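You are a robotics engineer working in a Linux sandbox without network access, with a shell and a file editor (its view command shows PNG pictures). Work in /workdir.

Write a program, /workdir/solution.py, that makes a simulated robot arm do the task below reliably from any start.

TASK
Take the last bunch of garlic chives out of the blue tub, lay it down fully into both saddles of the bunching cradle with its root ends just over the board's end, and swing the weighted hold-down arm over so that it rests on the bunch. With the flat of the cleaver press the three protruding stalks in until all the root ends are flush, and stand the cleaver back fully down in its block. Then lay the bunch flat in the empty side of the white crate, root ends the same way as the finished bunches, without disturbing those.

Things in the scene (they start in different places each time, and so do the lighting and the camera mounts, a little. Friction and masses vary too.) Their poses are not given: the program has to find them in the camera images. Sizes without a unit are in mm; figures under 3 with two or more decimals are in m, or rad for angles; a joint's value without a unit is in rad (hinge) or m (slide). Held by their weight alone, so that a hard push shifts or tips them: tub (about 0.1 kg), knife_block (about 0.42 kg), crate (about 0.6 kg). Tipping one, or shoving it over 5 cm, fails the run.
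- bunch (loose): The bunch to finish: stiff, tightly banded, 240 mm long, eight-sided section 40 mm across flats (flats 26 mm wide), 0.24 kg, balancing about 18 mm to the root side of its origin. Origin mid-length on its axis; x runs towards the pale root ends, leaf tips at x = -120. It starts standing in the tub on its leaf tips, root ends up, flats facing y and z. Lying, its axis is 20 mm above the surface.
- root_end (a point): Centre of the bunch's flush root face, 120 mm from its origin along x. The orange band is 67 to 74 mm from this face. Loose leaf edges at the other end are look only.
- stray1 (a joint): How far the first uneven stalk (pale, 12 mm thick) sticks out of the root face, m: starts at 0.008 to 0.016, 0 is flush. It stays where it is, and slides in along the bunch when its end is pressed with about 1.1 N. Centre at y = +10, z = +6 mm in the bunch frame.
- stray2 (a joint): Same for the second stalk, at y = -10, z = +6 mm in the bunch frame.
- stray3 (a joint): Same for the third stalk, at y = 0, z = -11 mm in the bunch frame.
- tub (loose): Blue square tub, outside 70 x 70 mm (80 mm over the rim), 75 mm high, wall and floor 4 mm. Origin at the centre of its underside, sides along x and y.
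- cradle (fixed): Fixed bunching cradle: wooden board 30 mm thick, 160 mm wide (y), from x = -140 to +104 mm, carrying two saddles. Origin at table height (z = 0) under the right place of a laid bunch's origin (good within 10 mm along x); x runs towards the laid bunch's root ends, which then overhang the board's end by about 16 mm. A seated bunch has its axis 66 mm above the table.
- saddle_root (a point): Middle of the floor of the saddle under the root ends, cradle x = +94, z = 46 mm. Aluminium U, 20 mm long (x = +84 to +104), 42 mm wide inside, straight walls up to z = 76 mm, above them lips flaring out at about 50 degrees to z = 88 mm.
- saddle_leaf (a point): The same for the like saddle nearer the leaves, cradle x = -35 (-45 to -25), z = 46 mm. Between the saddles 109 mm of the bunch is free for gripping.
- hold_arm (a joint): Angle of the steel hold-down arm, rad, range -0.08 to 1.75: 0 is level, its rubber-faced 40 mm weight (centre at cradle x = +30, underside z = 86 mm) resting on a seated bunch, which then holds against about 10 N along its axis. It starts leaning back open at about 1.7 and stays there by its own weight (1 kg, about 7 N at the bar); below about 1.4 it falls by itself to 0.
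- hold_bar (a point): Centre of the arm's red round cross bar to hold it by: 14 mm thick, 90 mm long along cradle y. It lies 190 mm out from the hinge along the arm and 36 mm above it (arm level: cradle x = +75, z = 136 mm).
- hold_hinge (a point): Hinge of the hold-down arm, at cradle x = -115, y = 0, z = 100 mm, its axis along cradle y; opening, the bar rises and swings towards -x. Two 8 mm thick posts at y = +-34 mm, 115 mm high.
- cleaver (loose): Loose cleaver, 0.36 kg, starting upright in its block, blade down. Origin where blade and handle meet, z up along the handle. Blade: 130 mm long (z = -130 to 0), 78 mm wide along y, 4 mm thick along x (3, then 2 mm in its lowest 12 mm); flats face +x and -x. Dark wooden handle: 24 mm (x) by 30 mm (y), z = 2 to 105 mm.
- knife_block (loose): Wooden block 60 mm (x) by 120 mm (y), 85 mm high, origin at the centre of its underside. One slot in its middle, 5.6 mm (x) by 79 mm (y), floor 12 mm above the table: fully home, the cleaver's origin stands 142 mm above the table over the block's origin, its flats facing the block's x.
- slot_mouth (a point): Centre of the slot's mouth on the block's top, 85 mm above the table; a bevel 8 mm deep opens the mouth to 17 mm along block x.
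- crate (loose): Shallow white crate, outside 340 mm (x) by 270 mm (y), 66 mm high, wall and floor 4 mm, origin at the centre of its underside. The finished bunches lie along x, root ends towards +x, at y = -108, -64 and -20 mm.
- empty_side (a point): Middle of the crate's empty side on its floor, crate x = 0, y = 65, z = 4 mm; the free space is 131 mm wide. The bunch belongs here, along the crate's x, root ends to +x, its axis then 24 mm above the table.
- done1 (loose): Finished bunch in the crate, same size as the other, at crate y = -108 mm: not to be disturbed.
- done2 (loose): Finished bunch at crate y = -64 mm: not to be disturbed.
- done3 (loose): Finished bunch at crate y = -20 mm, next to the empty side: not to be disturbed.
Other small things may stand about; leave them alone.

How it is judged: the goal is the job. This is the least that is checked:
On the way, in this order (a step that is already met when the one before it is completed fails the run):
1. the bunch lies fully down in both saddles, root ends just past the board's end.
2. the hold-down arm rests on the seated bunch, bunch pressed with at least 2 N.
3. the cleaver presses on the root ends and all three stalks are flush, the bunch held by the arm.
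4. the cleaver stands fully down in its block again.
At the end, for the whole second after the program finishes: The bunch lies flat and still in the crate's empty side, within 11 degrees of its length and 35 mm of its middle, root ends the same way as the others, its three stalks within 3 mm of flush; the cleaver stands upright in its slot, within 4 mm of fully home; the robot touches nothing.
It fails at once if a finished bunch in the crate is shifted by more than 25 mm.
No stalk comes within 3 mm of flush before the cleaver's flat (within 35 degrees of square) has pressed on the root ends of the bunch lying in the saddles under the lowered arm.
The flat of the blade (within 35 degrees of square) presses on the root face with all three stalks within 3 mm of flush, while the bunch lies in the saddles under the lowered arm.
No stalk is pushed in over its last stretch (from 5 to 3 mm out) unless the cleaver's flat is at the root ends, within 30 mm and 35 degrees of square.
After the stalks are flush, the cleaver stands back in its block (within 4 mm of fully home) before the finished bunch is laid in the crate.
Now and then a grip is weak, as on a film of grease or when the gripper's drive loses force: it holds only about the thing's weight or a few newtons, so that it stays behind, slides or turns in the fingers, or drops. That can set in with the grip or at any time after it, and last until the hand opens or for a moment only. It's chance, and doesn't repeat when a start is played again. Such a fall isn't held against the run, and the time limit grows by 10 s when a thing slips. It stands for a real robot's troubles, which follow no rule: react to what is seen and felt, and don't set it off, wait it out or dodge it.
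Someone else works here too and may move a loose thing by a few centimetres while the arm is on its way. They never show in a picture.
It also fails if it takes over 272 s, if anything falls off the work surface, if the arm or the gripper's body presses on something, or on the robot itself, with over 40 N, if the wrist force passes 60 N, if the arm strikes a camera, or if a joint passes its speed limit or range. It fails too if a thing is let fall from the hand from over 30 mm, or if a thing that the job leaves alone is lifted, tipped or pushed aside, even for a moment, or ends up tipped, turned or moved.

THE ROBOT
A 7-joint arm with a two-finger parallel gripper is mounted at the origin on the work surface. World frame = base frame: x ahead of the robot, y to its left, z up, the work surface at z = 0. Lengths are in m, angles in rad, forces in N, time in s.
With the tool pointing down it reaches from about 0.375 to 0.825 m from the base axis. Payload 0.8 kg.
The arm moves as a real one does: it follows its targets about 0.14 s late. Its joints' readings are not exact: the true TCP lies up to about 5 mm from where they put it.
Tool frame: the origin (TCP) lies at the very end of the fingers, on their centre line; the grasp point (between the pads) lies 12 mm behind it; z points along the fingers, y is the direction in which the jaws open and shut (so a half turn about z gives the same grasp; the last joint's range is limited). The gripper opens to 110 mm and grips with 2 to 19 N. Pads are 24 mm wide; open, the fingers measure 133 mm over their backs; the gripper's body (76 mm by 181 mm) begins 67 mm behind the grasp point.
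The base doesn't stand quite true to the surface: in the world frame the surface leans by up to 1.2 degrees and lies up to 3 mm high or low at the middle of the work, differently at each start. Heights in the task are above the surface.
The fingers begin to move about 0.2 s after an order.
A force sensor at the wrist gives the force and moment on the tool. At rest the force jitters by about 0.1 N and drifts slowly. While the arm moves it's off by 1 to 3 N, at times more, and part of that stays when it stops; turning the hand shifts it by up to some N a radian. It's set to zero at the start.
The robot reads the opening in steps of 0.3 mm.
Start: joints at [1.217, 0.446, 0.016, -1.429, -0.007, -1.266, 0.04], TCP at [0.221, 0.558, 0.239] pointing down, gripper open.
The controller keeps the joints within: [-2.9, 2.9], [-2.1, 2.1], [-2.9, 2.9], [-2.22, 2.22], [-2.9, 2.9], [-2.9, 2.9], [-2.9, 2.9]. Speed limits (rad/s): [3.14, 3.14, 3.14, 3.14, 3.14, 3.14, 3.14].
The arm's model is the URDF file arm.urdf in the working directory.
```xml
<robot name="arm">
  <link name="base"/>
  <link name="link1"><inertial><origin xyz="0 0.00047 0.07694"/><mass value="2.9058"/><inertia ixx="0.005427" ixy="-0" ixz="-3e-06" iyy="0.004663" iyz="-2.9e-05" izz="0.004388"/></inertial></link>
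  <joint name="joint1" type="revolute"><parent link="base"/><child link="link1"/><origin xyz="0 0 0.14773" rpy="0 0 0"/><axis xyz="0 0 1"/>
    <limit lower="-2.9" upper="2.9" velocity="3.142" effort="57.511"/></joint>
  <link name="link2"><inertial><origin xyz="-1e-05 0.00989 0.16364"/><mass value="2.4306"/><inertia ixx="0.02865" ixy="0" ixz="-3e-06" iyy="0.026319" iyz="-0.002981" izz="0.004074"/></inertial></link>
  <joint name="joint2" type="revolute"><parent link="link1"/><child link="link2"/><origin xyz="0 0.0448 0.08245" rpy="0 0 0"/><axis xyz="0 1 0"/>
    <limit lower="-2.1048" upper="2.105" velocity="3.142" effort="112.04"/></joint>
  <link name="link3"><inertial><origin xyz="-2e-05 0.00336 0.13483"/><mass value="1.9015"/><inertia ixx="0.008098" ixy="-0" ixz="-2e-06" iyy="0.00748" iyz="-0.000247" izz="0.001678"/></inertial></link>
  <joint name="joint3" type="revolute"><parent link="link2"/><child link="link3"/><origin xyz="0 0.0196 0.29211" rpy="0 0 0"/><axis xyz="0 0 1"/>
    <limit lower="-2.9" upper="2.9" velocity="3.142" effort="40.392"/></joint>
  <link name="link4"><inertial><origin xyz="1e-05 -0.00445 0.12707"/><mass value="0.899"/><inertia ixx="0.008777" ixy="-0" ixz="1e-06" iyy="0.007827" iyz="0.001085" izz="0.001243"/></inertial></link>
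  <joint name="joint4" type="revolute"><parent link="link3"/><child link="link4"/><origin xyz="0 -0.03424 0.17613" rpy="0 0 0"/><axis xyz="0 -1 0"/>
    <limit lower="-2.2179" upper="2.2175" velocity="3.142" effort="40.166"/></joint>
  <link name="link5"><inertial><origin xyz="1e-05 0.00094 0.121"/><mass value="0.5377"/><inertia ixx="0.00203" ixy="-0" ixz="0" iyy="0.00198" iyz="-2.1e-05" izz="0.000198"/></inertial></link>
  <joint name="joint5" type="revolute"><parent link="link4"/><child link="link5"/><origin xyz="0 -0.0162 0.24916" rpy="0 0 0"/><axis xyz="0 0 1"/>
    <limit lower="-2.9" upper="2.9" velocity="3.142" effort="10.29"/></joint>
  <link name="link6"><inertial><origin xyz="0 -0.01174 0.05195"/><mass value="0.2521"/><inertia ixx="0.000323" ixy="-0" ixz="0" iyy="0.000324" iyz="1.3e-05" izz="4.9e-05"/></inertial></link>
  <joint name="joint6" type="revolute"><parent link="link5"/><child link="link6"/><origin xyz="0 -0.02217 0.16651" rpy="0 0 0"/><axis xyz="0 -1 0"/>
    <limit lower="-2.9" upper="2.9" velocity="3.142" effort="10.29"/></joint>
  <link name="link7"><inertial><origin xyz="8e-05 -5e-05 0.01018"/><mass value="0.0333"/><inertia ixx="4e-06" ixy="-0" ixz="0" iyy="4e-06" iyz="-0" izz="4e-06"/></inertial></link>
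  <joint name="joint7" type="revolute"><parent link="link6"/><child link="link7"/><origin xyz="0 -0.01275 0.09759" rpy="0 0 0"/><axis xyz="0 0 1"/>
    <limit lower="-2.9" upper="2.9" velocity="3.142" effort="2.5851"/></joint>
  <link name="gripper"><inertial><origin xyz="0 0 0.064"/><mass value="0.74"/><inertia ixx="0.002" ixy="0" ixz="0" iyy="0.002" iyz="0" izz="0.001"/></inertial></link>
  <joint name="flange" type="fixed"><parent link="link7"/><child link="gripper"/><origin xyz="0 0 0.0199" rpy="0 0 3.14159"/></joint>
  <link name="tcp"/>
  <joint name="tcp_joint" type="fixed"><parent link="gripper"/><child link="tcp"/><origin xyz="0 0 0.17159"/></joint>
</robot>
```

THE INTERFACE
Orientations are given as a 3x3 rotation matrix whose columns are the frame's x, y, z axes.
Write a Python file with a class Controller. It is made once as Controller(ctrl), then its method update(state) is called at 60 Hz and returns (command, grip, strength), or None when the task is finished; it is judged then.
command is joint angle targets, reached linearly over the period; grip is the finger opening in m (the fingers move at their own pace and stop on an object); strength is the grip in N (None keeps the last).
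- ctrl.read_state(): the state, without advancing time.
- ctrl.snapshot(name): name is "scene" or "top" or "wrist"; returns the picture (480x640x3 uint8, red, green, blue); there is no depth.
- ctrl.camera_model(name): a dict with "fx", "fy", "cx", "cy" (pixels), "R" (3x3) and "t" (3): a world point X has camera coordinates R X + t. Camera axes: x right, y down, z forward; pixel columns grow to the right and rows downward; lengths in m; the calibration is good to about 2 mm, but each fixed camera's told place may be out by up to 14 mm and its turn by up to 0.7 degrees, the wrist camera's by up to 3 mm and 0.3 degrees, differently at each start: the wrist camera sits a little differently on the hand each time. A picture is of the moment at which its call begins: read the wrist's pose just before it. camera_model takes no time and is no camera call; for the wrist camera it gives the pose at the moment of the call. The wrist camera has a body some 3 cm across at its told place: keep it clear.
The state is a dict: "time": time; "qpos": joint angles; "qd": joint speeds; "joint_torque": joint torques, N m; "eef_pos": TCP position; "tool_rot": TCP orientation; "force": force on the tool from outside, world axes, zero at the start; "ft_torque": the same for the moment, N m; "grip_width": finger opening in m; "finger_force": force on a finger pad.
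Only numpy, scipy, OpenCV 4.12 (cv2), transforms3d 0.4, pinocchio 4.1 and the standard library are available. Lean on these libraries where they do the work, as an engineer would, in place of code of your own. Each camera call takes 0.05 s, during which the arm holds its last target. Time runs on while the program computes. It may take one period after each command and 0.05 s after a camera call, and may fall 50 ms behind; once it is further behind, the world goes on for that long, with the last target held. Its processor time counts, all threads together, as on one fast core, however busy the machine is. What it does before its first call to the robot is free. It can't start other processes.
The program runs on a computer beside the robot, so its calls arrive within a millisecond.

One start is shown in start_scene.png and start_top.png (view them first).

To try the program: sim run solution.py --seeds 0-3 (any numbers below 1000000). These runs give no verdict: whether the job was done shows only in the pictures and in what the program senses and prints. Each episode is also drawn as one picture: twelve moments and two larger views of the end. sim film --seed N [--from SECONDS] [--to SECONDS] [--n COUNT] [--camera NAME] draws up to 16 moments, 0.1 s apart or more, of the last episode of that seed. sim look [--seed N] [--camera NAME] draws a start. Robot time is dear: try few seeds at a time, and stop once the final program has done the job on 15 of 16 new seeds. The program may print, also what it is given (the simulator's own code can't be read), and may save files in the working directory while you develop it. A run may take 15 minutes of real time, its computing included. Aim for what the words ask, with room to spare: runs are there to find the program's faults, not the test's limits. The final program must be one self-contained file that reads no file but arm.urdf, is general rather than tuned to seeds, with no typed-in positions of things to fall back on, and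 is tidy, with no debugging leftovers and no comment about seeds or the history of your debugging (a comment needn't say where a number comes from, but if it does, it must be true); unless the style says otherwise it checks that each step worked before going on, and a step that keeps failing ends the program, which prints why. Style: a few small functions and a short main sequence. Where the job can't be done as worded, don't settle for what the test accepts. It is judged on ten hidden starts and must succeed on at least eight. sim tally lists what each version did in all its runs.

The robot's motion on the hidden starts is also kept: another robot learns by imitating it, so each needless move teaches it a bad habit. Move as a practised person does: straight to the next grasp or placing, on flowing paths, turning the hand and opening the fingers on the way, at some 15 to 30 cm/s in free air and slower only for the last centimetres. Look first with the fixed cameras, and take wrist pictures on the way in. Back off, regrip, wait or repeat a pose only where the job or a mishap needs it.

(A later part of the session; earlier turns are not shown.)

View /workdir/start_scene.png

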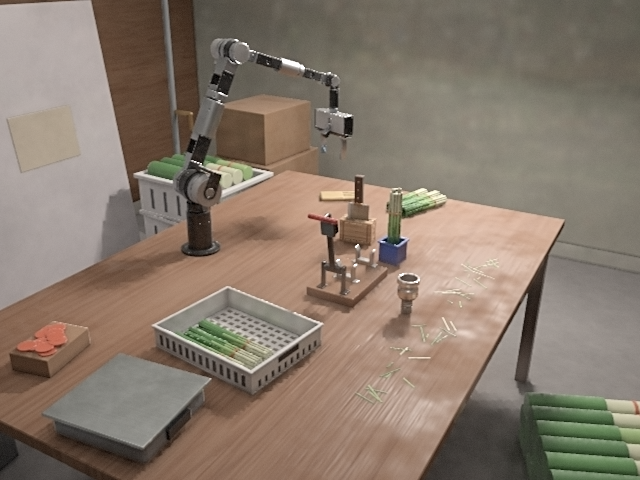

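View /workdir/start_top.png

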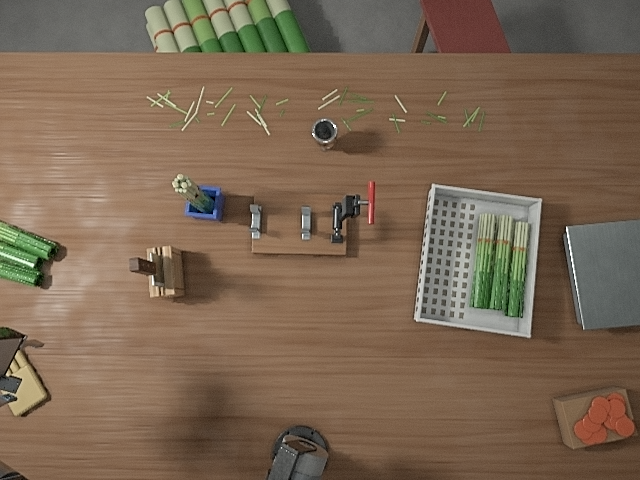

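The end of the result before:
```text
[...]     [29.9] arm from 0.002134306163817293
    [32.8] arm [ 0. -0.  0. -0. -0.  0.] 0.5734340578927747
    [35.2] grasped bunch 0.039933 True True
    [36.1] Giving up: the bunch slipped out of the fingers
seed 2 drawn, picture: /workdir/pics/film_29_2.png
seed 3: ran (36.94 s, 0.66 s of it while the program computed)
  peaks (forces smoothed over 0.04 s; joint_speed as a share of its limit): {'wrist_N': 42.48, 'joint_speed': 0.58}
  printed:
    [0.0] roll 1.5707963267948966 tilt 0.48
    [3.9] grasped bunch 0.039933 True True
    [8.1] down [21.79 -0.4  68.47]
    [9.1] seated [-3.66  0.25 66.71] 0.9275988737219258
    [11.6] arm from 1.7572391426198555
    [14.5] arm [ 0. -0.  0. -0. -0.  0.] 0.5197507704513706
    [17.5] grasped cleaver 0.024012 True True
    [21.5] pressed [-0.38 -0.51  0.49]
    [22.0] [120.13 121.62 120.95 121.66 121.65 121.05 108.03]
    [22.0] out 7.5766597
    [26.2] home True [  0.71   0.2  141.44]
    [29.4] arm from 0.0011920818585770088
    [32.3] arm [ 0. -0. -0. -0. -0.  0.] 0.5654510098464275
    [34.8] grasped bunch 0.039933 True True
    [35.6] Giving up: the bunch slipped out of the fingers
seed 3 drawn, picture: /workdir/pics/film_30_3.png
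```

```bash
cd /workdir; python3 dev/an.py 1 fits 17 30; python3 dev/an.py 1 plot; python3 dev/an.py 1 pics 22 29
```

View /workdir/m.png

View /workdir/m2.png

```text
17.0 p18 knife bl q=0.41 [420.3 389.6  -3.8   0.5   0.9  85.2] [-18.7   0.9   0.9   0.1   0.4   1.3]
17.1 p18 cleaver  q=0.37 [421.5 392.  138.4   0.4   1.1  85.3] [-0.   0.1  0.2 -0.1  0.3  0.1]
17.5 p19 knife bl q=0.44 [421.2 389.6  -3.4   0.5   0.9  85.1] [-18.8   0.    1.2   0.1   0.4   1.2]
17.5 p19 cleaver  q=0.43 [422.5 392.1 138.9   0.5   1.2  85.2] [ 0.   0.1  0.4 -0.   0.3  0.1]
18.4 p20 cleaver  q=0.52 [422.6 392.5 140.4   1.    1.1  85.2] [ 0.3 -0.7 -0.1  0.   0.   0.6]
18.9 p21 cleaver  q=0.52 [422.2 392.1 187.7   1.2   1.3  85.1] [ 0.4 -0.9 -0.1  0.   0.1  0.7]
19.3 p22 cleaver  q=0.51 [427.8 387.3 238.7   1.2   0.8  85.6] [ 0.6 -1.3 -0.   0.2  0.   0.7]
19.4 p22 cradle   q=0.39 [591.9  31.2  -1.    0.2   0.1  98.5] [ 10.8 -14.6  -1.1  -0.1   0.1   0.6]
19.8 p23 cleaver  q=0.52 [476.4 316.9 289.6   0.7   0.4  90.4] [ 0.5 -1.  -0.   0.2  0.   0.6]
19.9 p23 cradle   q=0.44 [591.1  30.8  -1.7   0.4  -0.1  98.5] [ 10.  -15.   -1.8   0.    0.4   0.6]
20.2 p24 cleaver  q=0.47 [544.7 221.3 281.9  -0.4  -0.2  96.1] [ 0.5 -1.  -0.   0.2  0.   0.7]
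20.3 p24 cradle   q=0.47 [590.4  29.3  -4.7   0.2  -0.2  98.5] [  9.3 -16.5  -4.9   0.1   0.2   0.7]
23.3 p26 cleaver  q=0.46 [571.3 159.6 146.8  -0.3  -0.3  98.6] [ 1.1 -0.8 -0.   0.5  0.   0. ]
23.8 p27 cleaver  q=0.46 [568.7 165.8 192.8  -0.   -0.5  98.4] [ 0.9  0.4 -0.   0.5 -0.   0.1]
23.8 p27 knife bl q=0.41 [415.5 391.   -3.7   0.5   0.5  84.1] [-16.6   5.5   0.9   0.   -0.    0.2]
24.2 p28 cleaver  q=0.46 [534.  226.2 267.3   1.9  -0.5  94.6] [ 0.8  0.5 -0.   0.4 -0.1 -0. ]
24.3 p28 knife bl q=0.40 [415.9 389.7  -3.7   0.5   0.5  84.9] [-18.    5.2   0.9   0.   -0.    1. ]
24.7 p29 cleaver  q=0.47 [470.6 329.8 277.2   5.6  -0.3  88.3] [ 1.  -0.2 -0.   0.4 -0.1 -0.2]
24.7 p29 knife bl q=0.39 [417.7 389.5  -4.5   0.5   0.5  85. ] [-18.4   3.5   0.1  -0.   -0.    1.1]
25.1 p30 cleaver  q=0.51 [436.1 392.  247.7   8.1  -0.1  85.4] [ 1.  -0.3 -0.   0.4 -0.  -0.2]
25.2 p30 knife bl q=0.42 [418.7 389.   -4.3   0.5   0.5  85.2] [-19.1   2.6   0.4   0.   -0.    1.4]
26.3 p31 knife bl q=0.26 [418.7 389.   -4.3   0.5   0.5  85.2] [-19.1   2.6   0.4   0.   -0.    1.4]
26.4 p31 cleaver  q=0.15 [420.1 390.1 137.7   0.5   0.5  85.2] [0. 0. 0. 0. 0. 0.]
27.4 p32 cradle   q=0.42 [592.3  31.2  -1.2   0.2  -0.1  98.7] [ 11.2 -14.6  -1.4   0.    0.2   0.9]
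27.8 p33 cradle   q=0.46 [591.2  30.1  -3.3   0.3  -0.3  98.5] [ 10.1 -15.6  -3.5   0.2   0.3   0.6]
27.9 p33 hold-dow q=0.52 [609.2 -83.9  96.1   0.3  -0.1  98.6] [ 0.  -0.   0.5 -0.   0.  -0.1]
28.3 p34 cradle   q=0.51 [590.4  29.8  -3.2   0.4  -0.1  98.6] [  9.3 -16.   -3.4   0.1   0.4   0.7]
28.4 p34 hold-dow q=0.56 [608.7 -84.   96.4   0.4  -0.   98.6] [-0.  -0.   0.5 -0.   0.  -0.1]
28.7 p35 cradle   q=0.49 [589.4  29.6  -3.7   0.9  -0.1  98.6] [  8.3 -16.2  -3.8  -0.1   0.9   0.7]
28.8 p35 hold-dow q=0.53 [608.7 -84.   96.1   0.9  -0.   98.6] [-0.  -0.   0.6 -0.   0.  -0.1]
```

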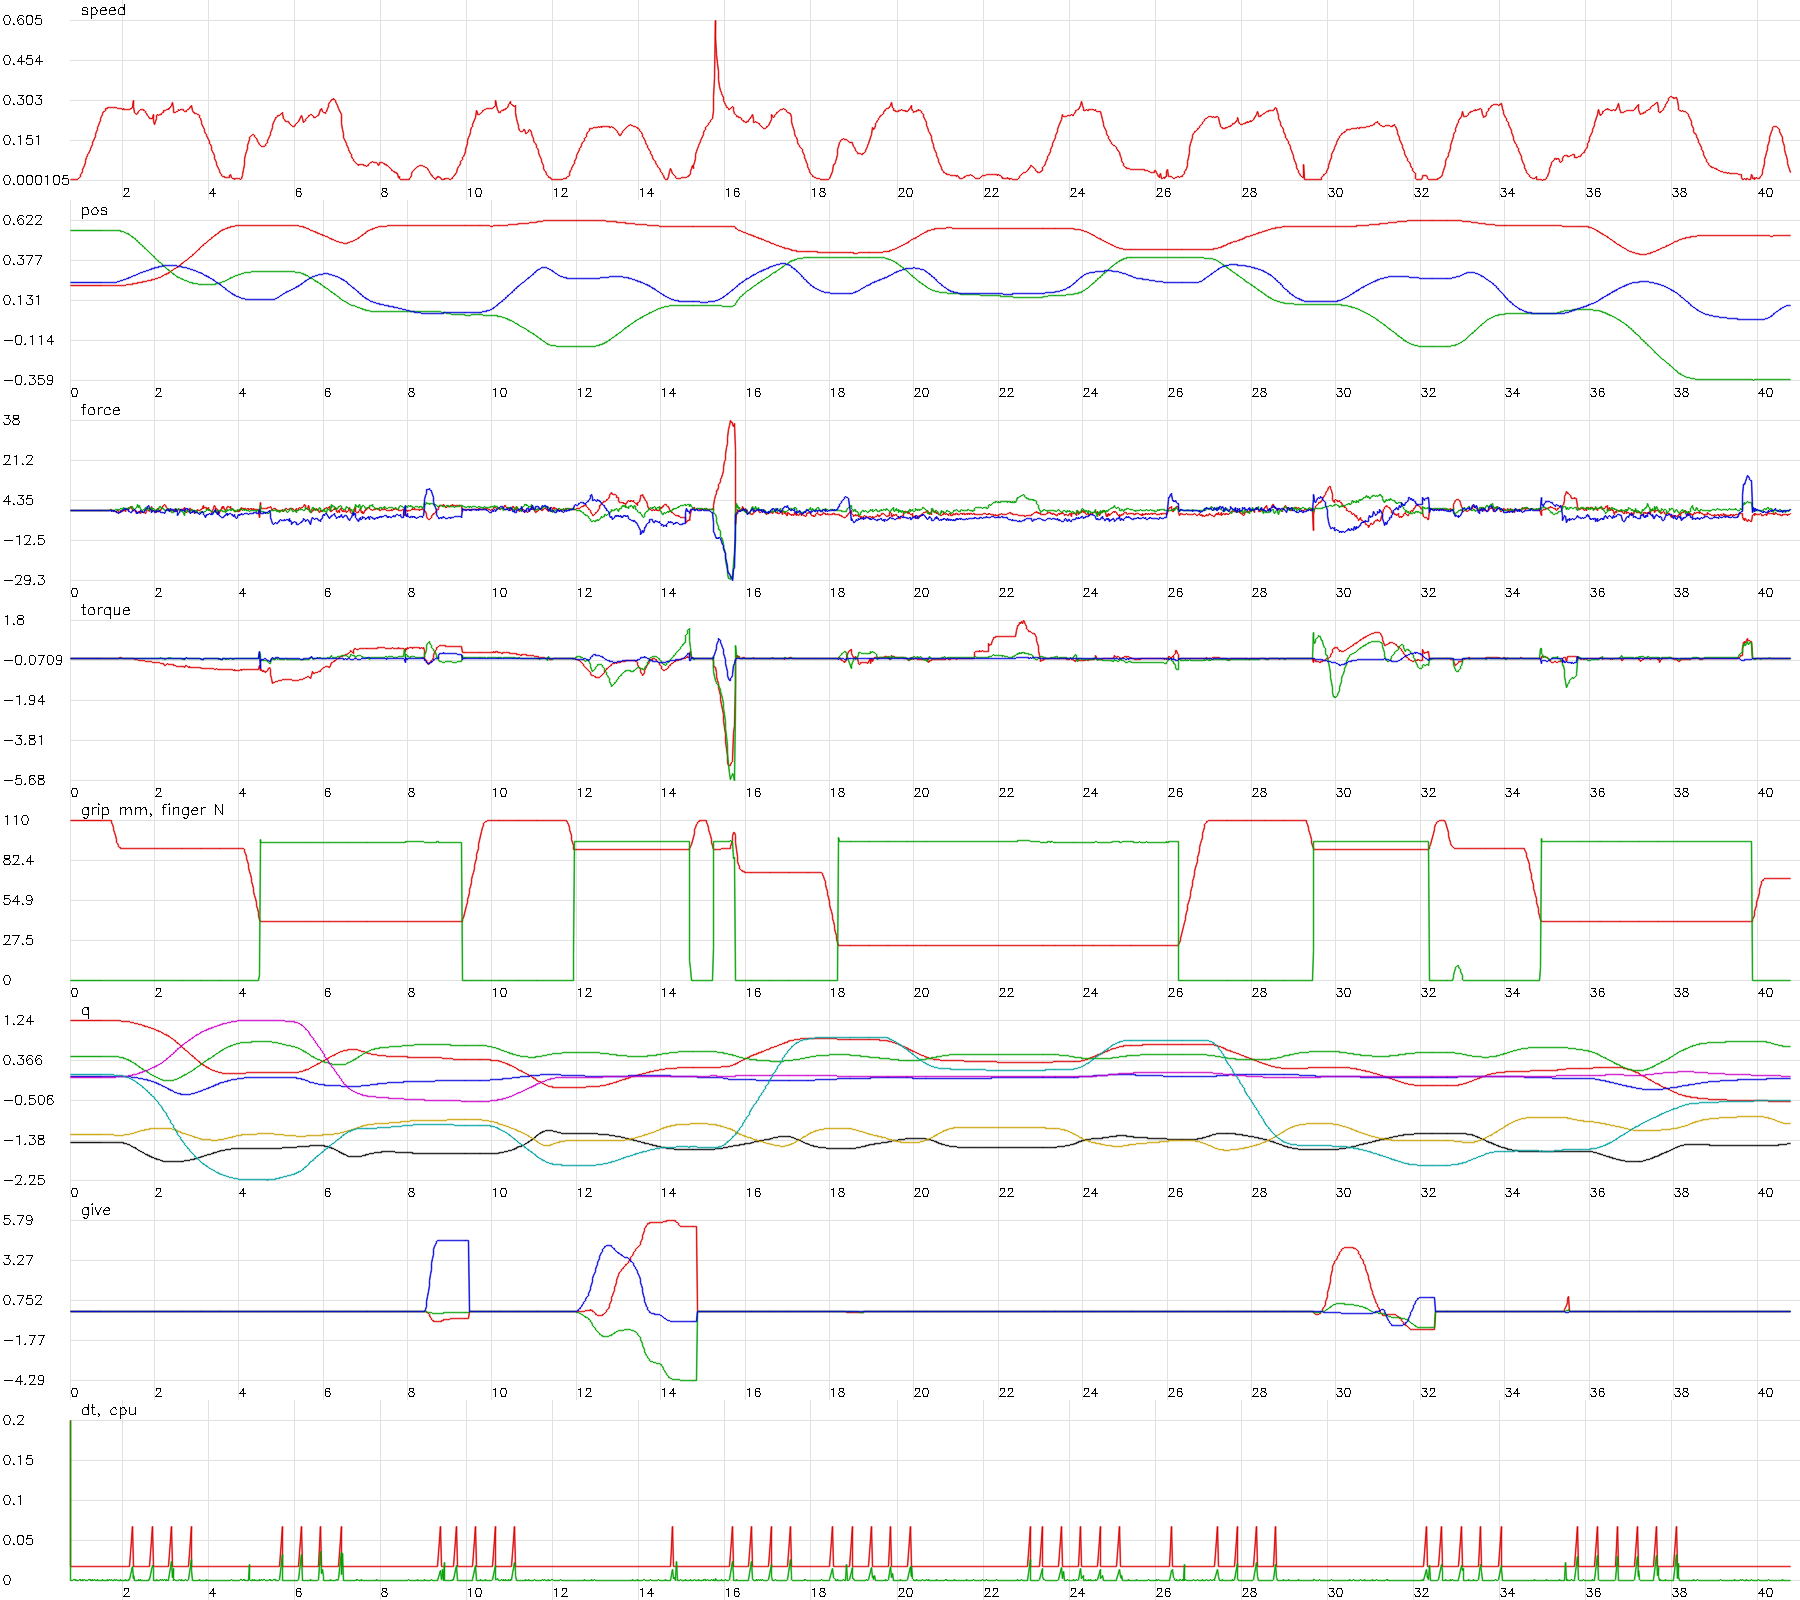

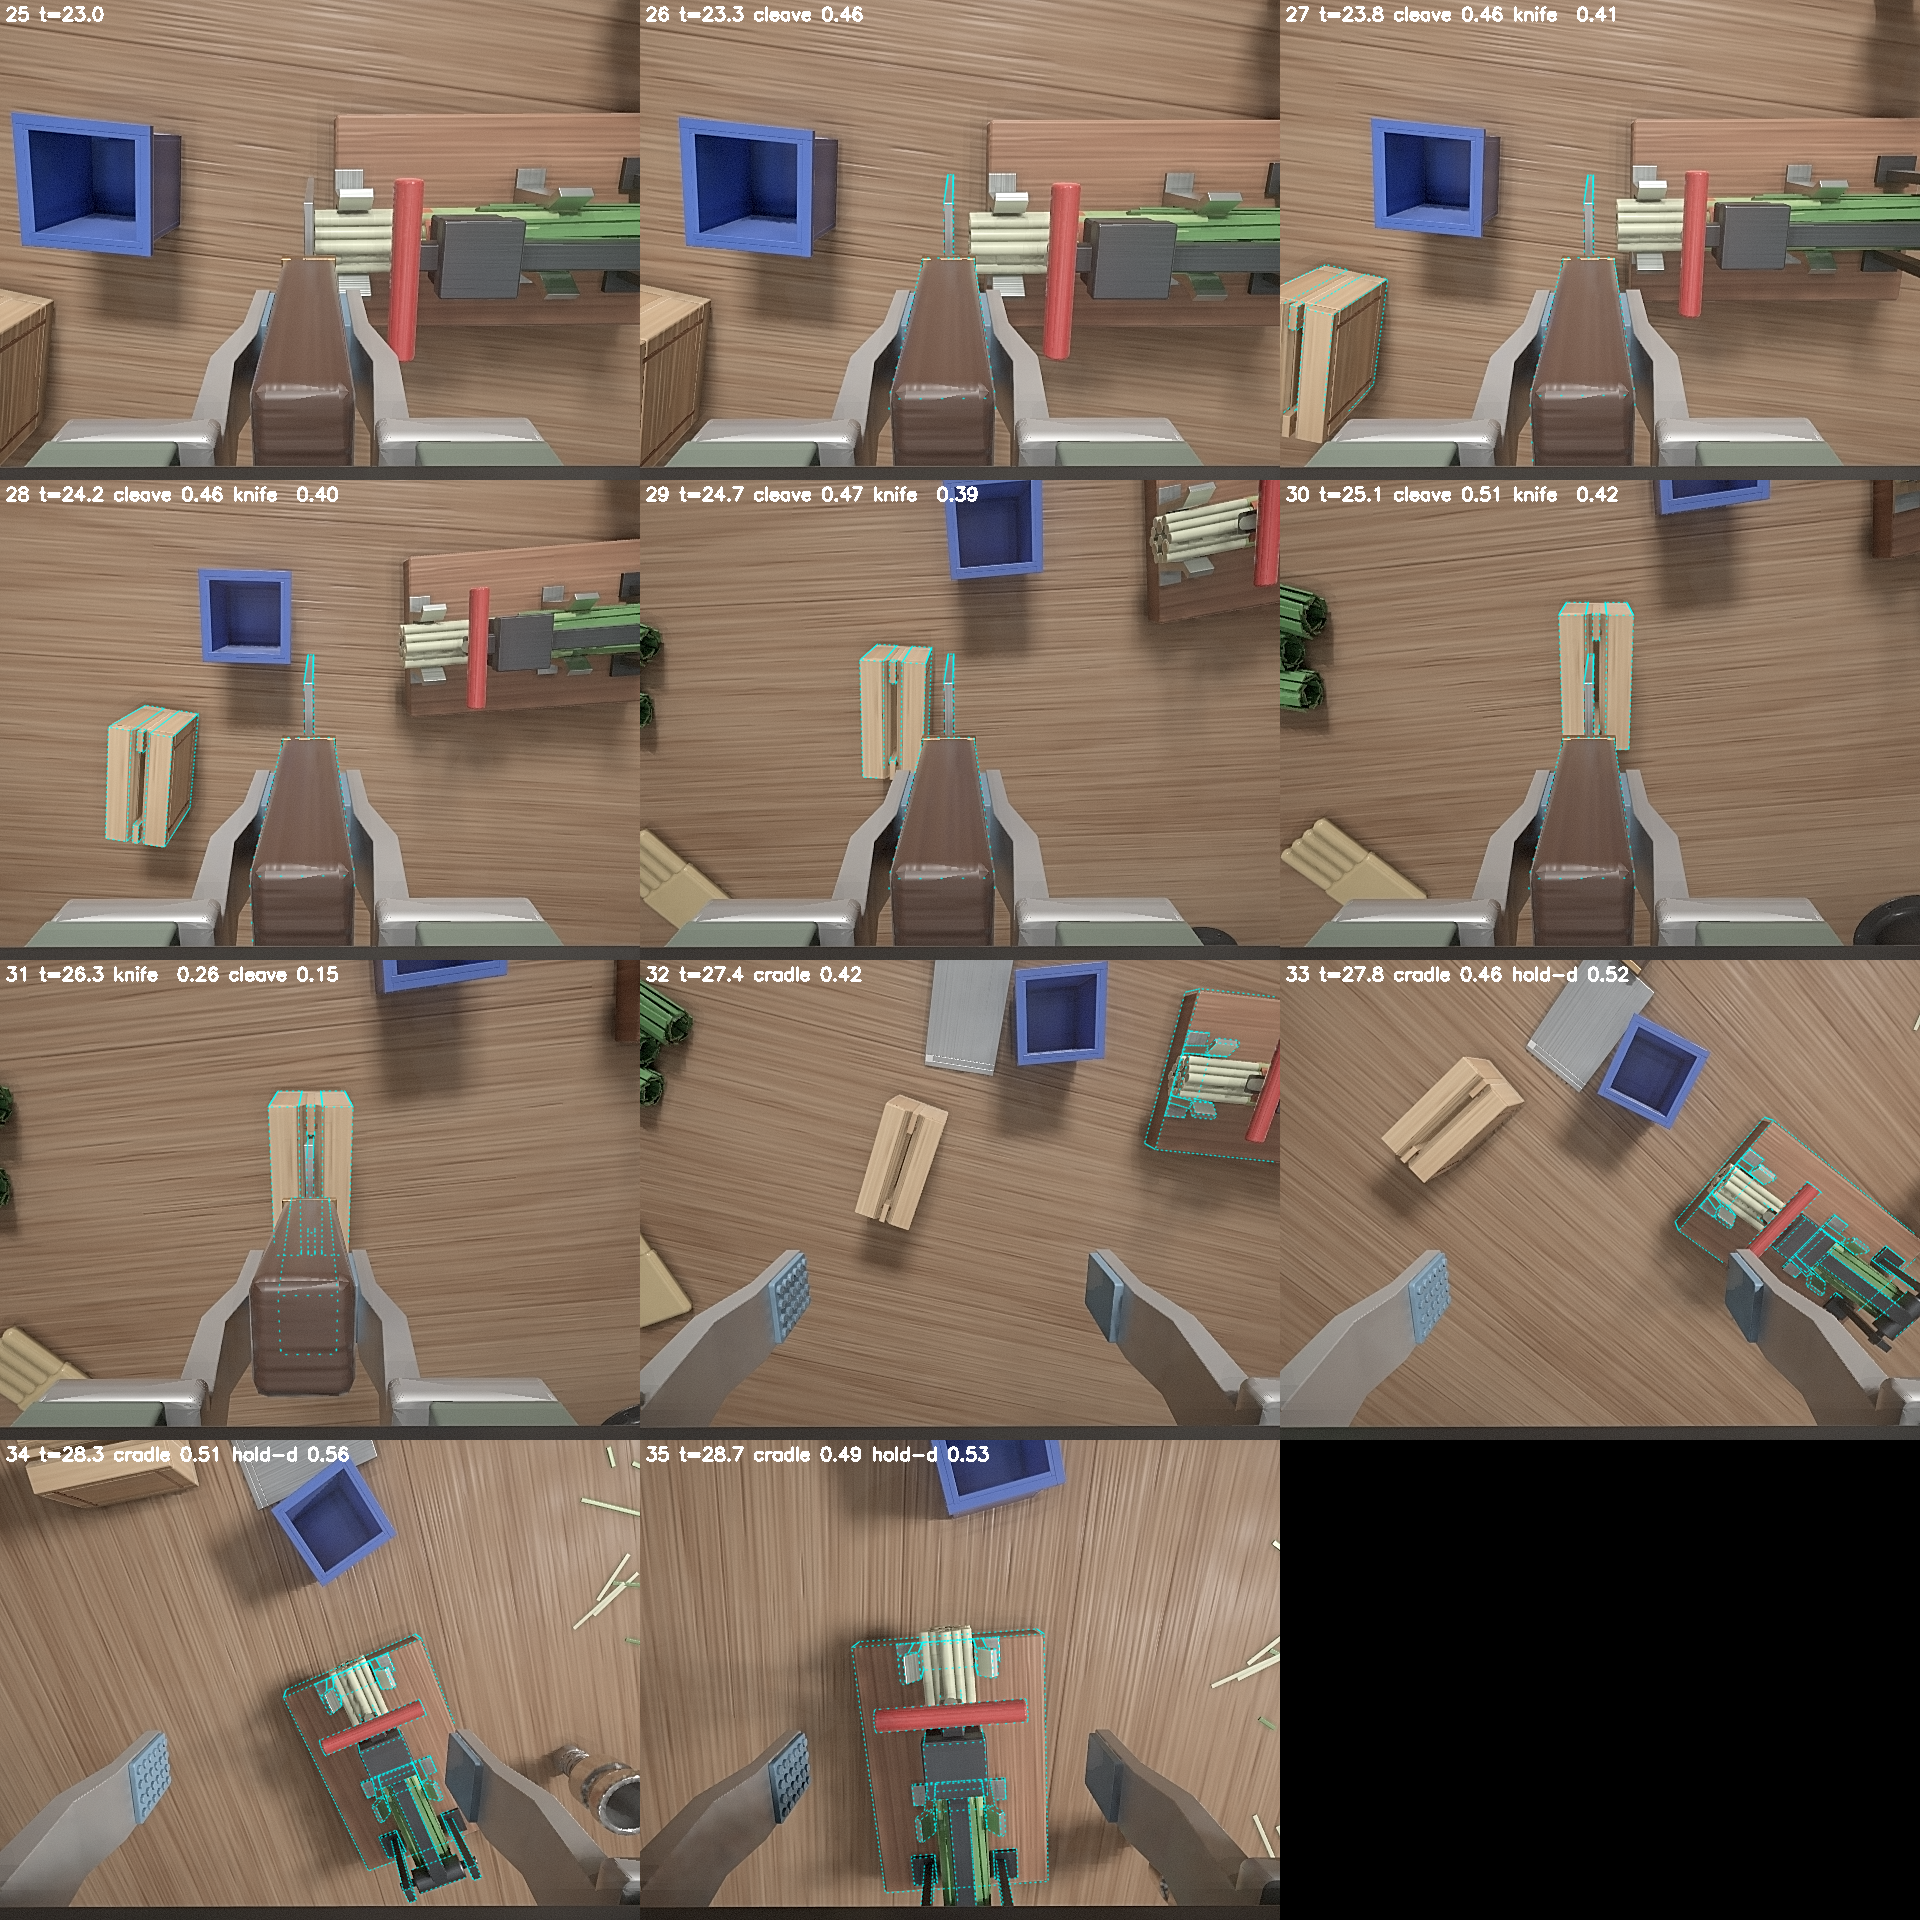

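```bash
cd /workdir; python3 dev/an.py 2 fits 0 11; python3 dev/an.py 3 fits 32 40;  python3 dev/an.py 3 plot 33 36; python3 dev/an.py 2 pics 3 11; cp m2.png m3.png; sim film --seed 3 --from 34.6 --to 36 --n 12 --camera wrist
```

View /workdir/m.png

View /workdir/m2.png

```text
2.4 p2 tub      q=0.58 [623.  280.9   2.2   0.1  -0.   -8.1] [-15.7  -3.1   2.2   0.1  -0.    0.5]
2.5 p2 bunch    q=0.00 [ 623.   280.7  126.2   97.5  -89.9 -105.6] [0. 0. 0. 0. 0. 0.]
2.9 p3 tub      q=0.53 [622.2 282.8   0.2   0.5   0.2  -8.5] [-16.5  -1.1   0.2   0.5   0.1   0.2]
2.9 p3 bunch    q=0.79 [ 623.4  283.6  123.8  100.6  -88.1 -109.1] [ 0.6  2.  -0.5  1.4 -0.6  0. ]
3.3 p4 tub      q=0.47 [622.  283.9  -0.4  -0.    0.1  -8.5] [-16.8  -0.1  -0.4   0.    0.1   0.1]
3.4 p4 bunch    q=0.79 [621.9 285.3 123.6  89.8 -89.3 -98.4] [-0.5  1.4  0.   0.7 -0.1  0. ]
3.8 p5 tub      q=0.47 [620.3 282.2   2.8   0.1   0.1  -8.7] [-18.4  -1.8   2.8   0.1   0.1  -0. ]
3.9 p5 bunch    q=0.78 [ 621.1  283.5  125.9  107.2  -88.9 -115.9] [ 0.3  1.5 -0.9  1.  -0.5  0. ]
5.4 p6 bunch    q=0.76 [ 620.1  282.2  194.2 -156.5  -89.3 -122.1] [-2.3  0.6  0.2  0.   0.   0.1]
5.9 p7 bunch    q=0.79 [582.  228.  272.9  -0.9 -69.2  82.8] [-0.9  1.7  0.2 -0.  -0.1 -0. ]
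6.3 p8 bunch    q=0.91 [531.4 148.2 292.   -1.  -37.6  82.8] [ 0.8  2.3  0.   0.  -0.2 -0. ]
6.4 p8 cradle   q=0.17 [589.2  -9.5   0.   -0.    0.   82.7] [0. 0. 0. 0. 0. 0.]
6.8 p9 bunch    q=0.94 [506.   67.6 236.5  -0.8  -9.5  82.6] [ 1.3  2.5  0.   0.  -0.2 -0. ]
6.8 p9 cradle   q=0.42 [574.8 -11.4  -3.2   0.   -0.1  83.5] [-14.4  -1.9  -3.3   0.1   0.    0.8]
7.2 p10 bunch    q=0.94 [553.7  21.5 149.2  -0.3  -0.7  83. ] [ 1.6  2.6  0.  -0.  -0.2 -0.1]
7.3 p10 cradle   q=0.30 [574.8 -11.4  -3.2   0.   -0.1  83.5] [-14.4  -1.9  -3.3   0.1   0.    0.8]
9.0 p11 cradle   q=0.27 [574.8 -11.4  -3.2   0.   -0.1  83.5] [-14.4  -1.9  -3.3   0.1   0.    0.8]
9.1 p11 bunch    q=0.83 [573.7 -23.7  64.    0.   -0.1  83.4] [-12.2  -0.3   1.2  -0.    0.   -0.1]
9.4 p12 cradle   q=0.37 [573.4 -10.9  -2.6   0.   -0.2  83.7] [-15.7  -1.4  -2.6   0.2   0.    1. ]
9.8 p13 cradle   q=0.41 [573.7 -10.4  -1.3   0.1  -0.3  83.6] [-15.4  -0.8  -1.3   0.3   0.    0.9]
10.3 p14 cradle   q=0.51 [572.2 -10.1  -1.8   0.3  -0.2  84. ] [-17.   -0.6  -1.9   0.3   0.3   1.3]
10.4 p14 hold-dow q=0.61 [ 560.9 -124.9   97.7  178.4  -79.6  -94.4] [-0.  -0.   0.2 -0.  -0.  -0.1]
10.7 p15 cradle   q=0.50 [571.9  -8.6  -1.1   0.1  -0.8  84. ] [-17.2   0.9  -1.1   0.8  -0.    1.3]
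10.8 p15 hold-dow q=0.53 [ 560.1 -124.4   97.1 -179.9  -78.4  -96.1] [ 0.  -0.2  0.2 -0.1 -0.   0.5]
32.2 p36 cradle   q=0.50 [560.4 -11.4  -4.   -0.3  -0.6  91.9] [-4.2 13.8 -3.9  0.6 -0.3  1.4]
32.2 p36 hold-dow q=0.57 [ 563.1 -127.4   94.8 -177.9  -79.1  -90.2] [ 0.  -0.  -0.6 -0.1 -0.   0. ]
32.5 p37 cradle   q=0.53 [560.2 -11.3  -3.8  -0.4  -0.6  91.9] [-4.3 14.  -3.7  0.7 -0.3  1.4]
32.6 p37 bunch    q=0.95 [559.3 -10.6  62.6  -0.4  -0.6  92. ] [1.5 0.5 0.3 0.  0.  0. ]
33.0 p38 cradle   q=0.52 [560.6 -11.6  -3.7  -0.4  -0.8  92. ] [-3.9 13.7 -3.7  0.8 -0.4  1.5]
33.0 p38 bunch    q=0.90 [559.9 -13.7  62.3  -0.4  -0.7  92. ] [-1.2  0.3  0.1 -0.   0.  -0. ]
33.4 p39 cradle   q=0.49 [561.3 -12.6  -2.4  -0.3  -0.2  92.2] [-3.2 12.6 -2.4  0.2 -0.3  1.7]
33.5 p39 bunch    q=0.89 [560.3 -14.4  63.8  -0.3  -0.2  92.2] [-1.5  0.7  0.3 -0.   0.1 -0. ]
33.9 p40 cradle   q=0.51 [562.3 -13.   -3.4  -0.6  -0.   92.2] [-2.2 12.2 -3.3  0.  -0.6  1.7]
34.0 p40 bunch    q=0.92 [561.1 -15.4  62.8  -0.6   0.   92.3] [-2.2  0.6  0.1  0.   0.1  0. ]
picture: /workdir/pics/part_0_3.png
```

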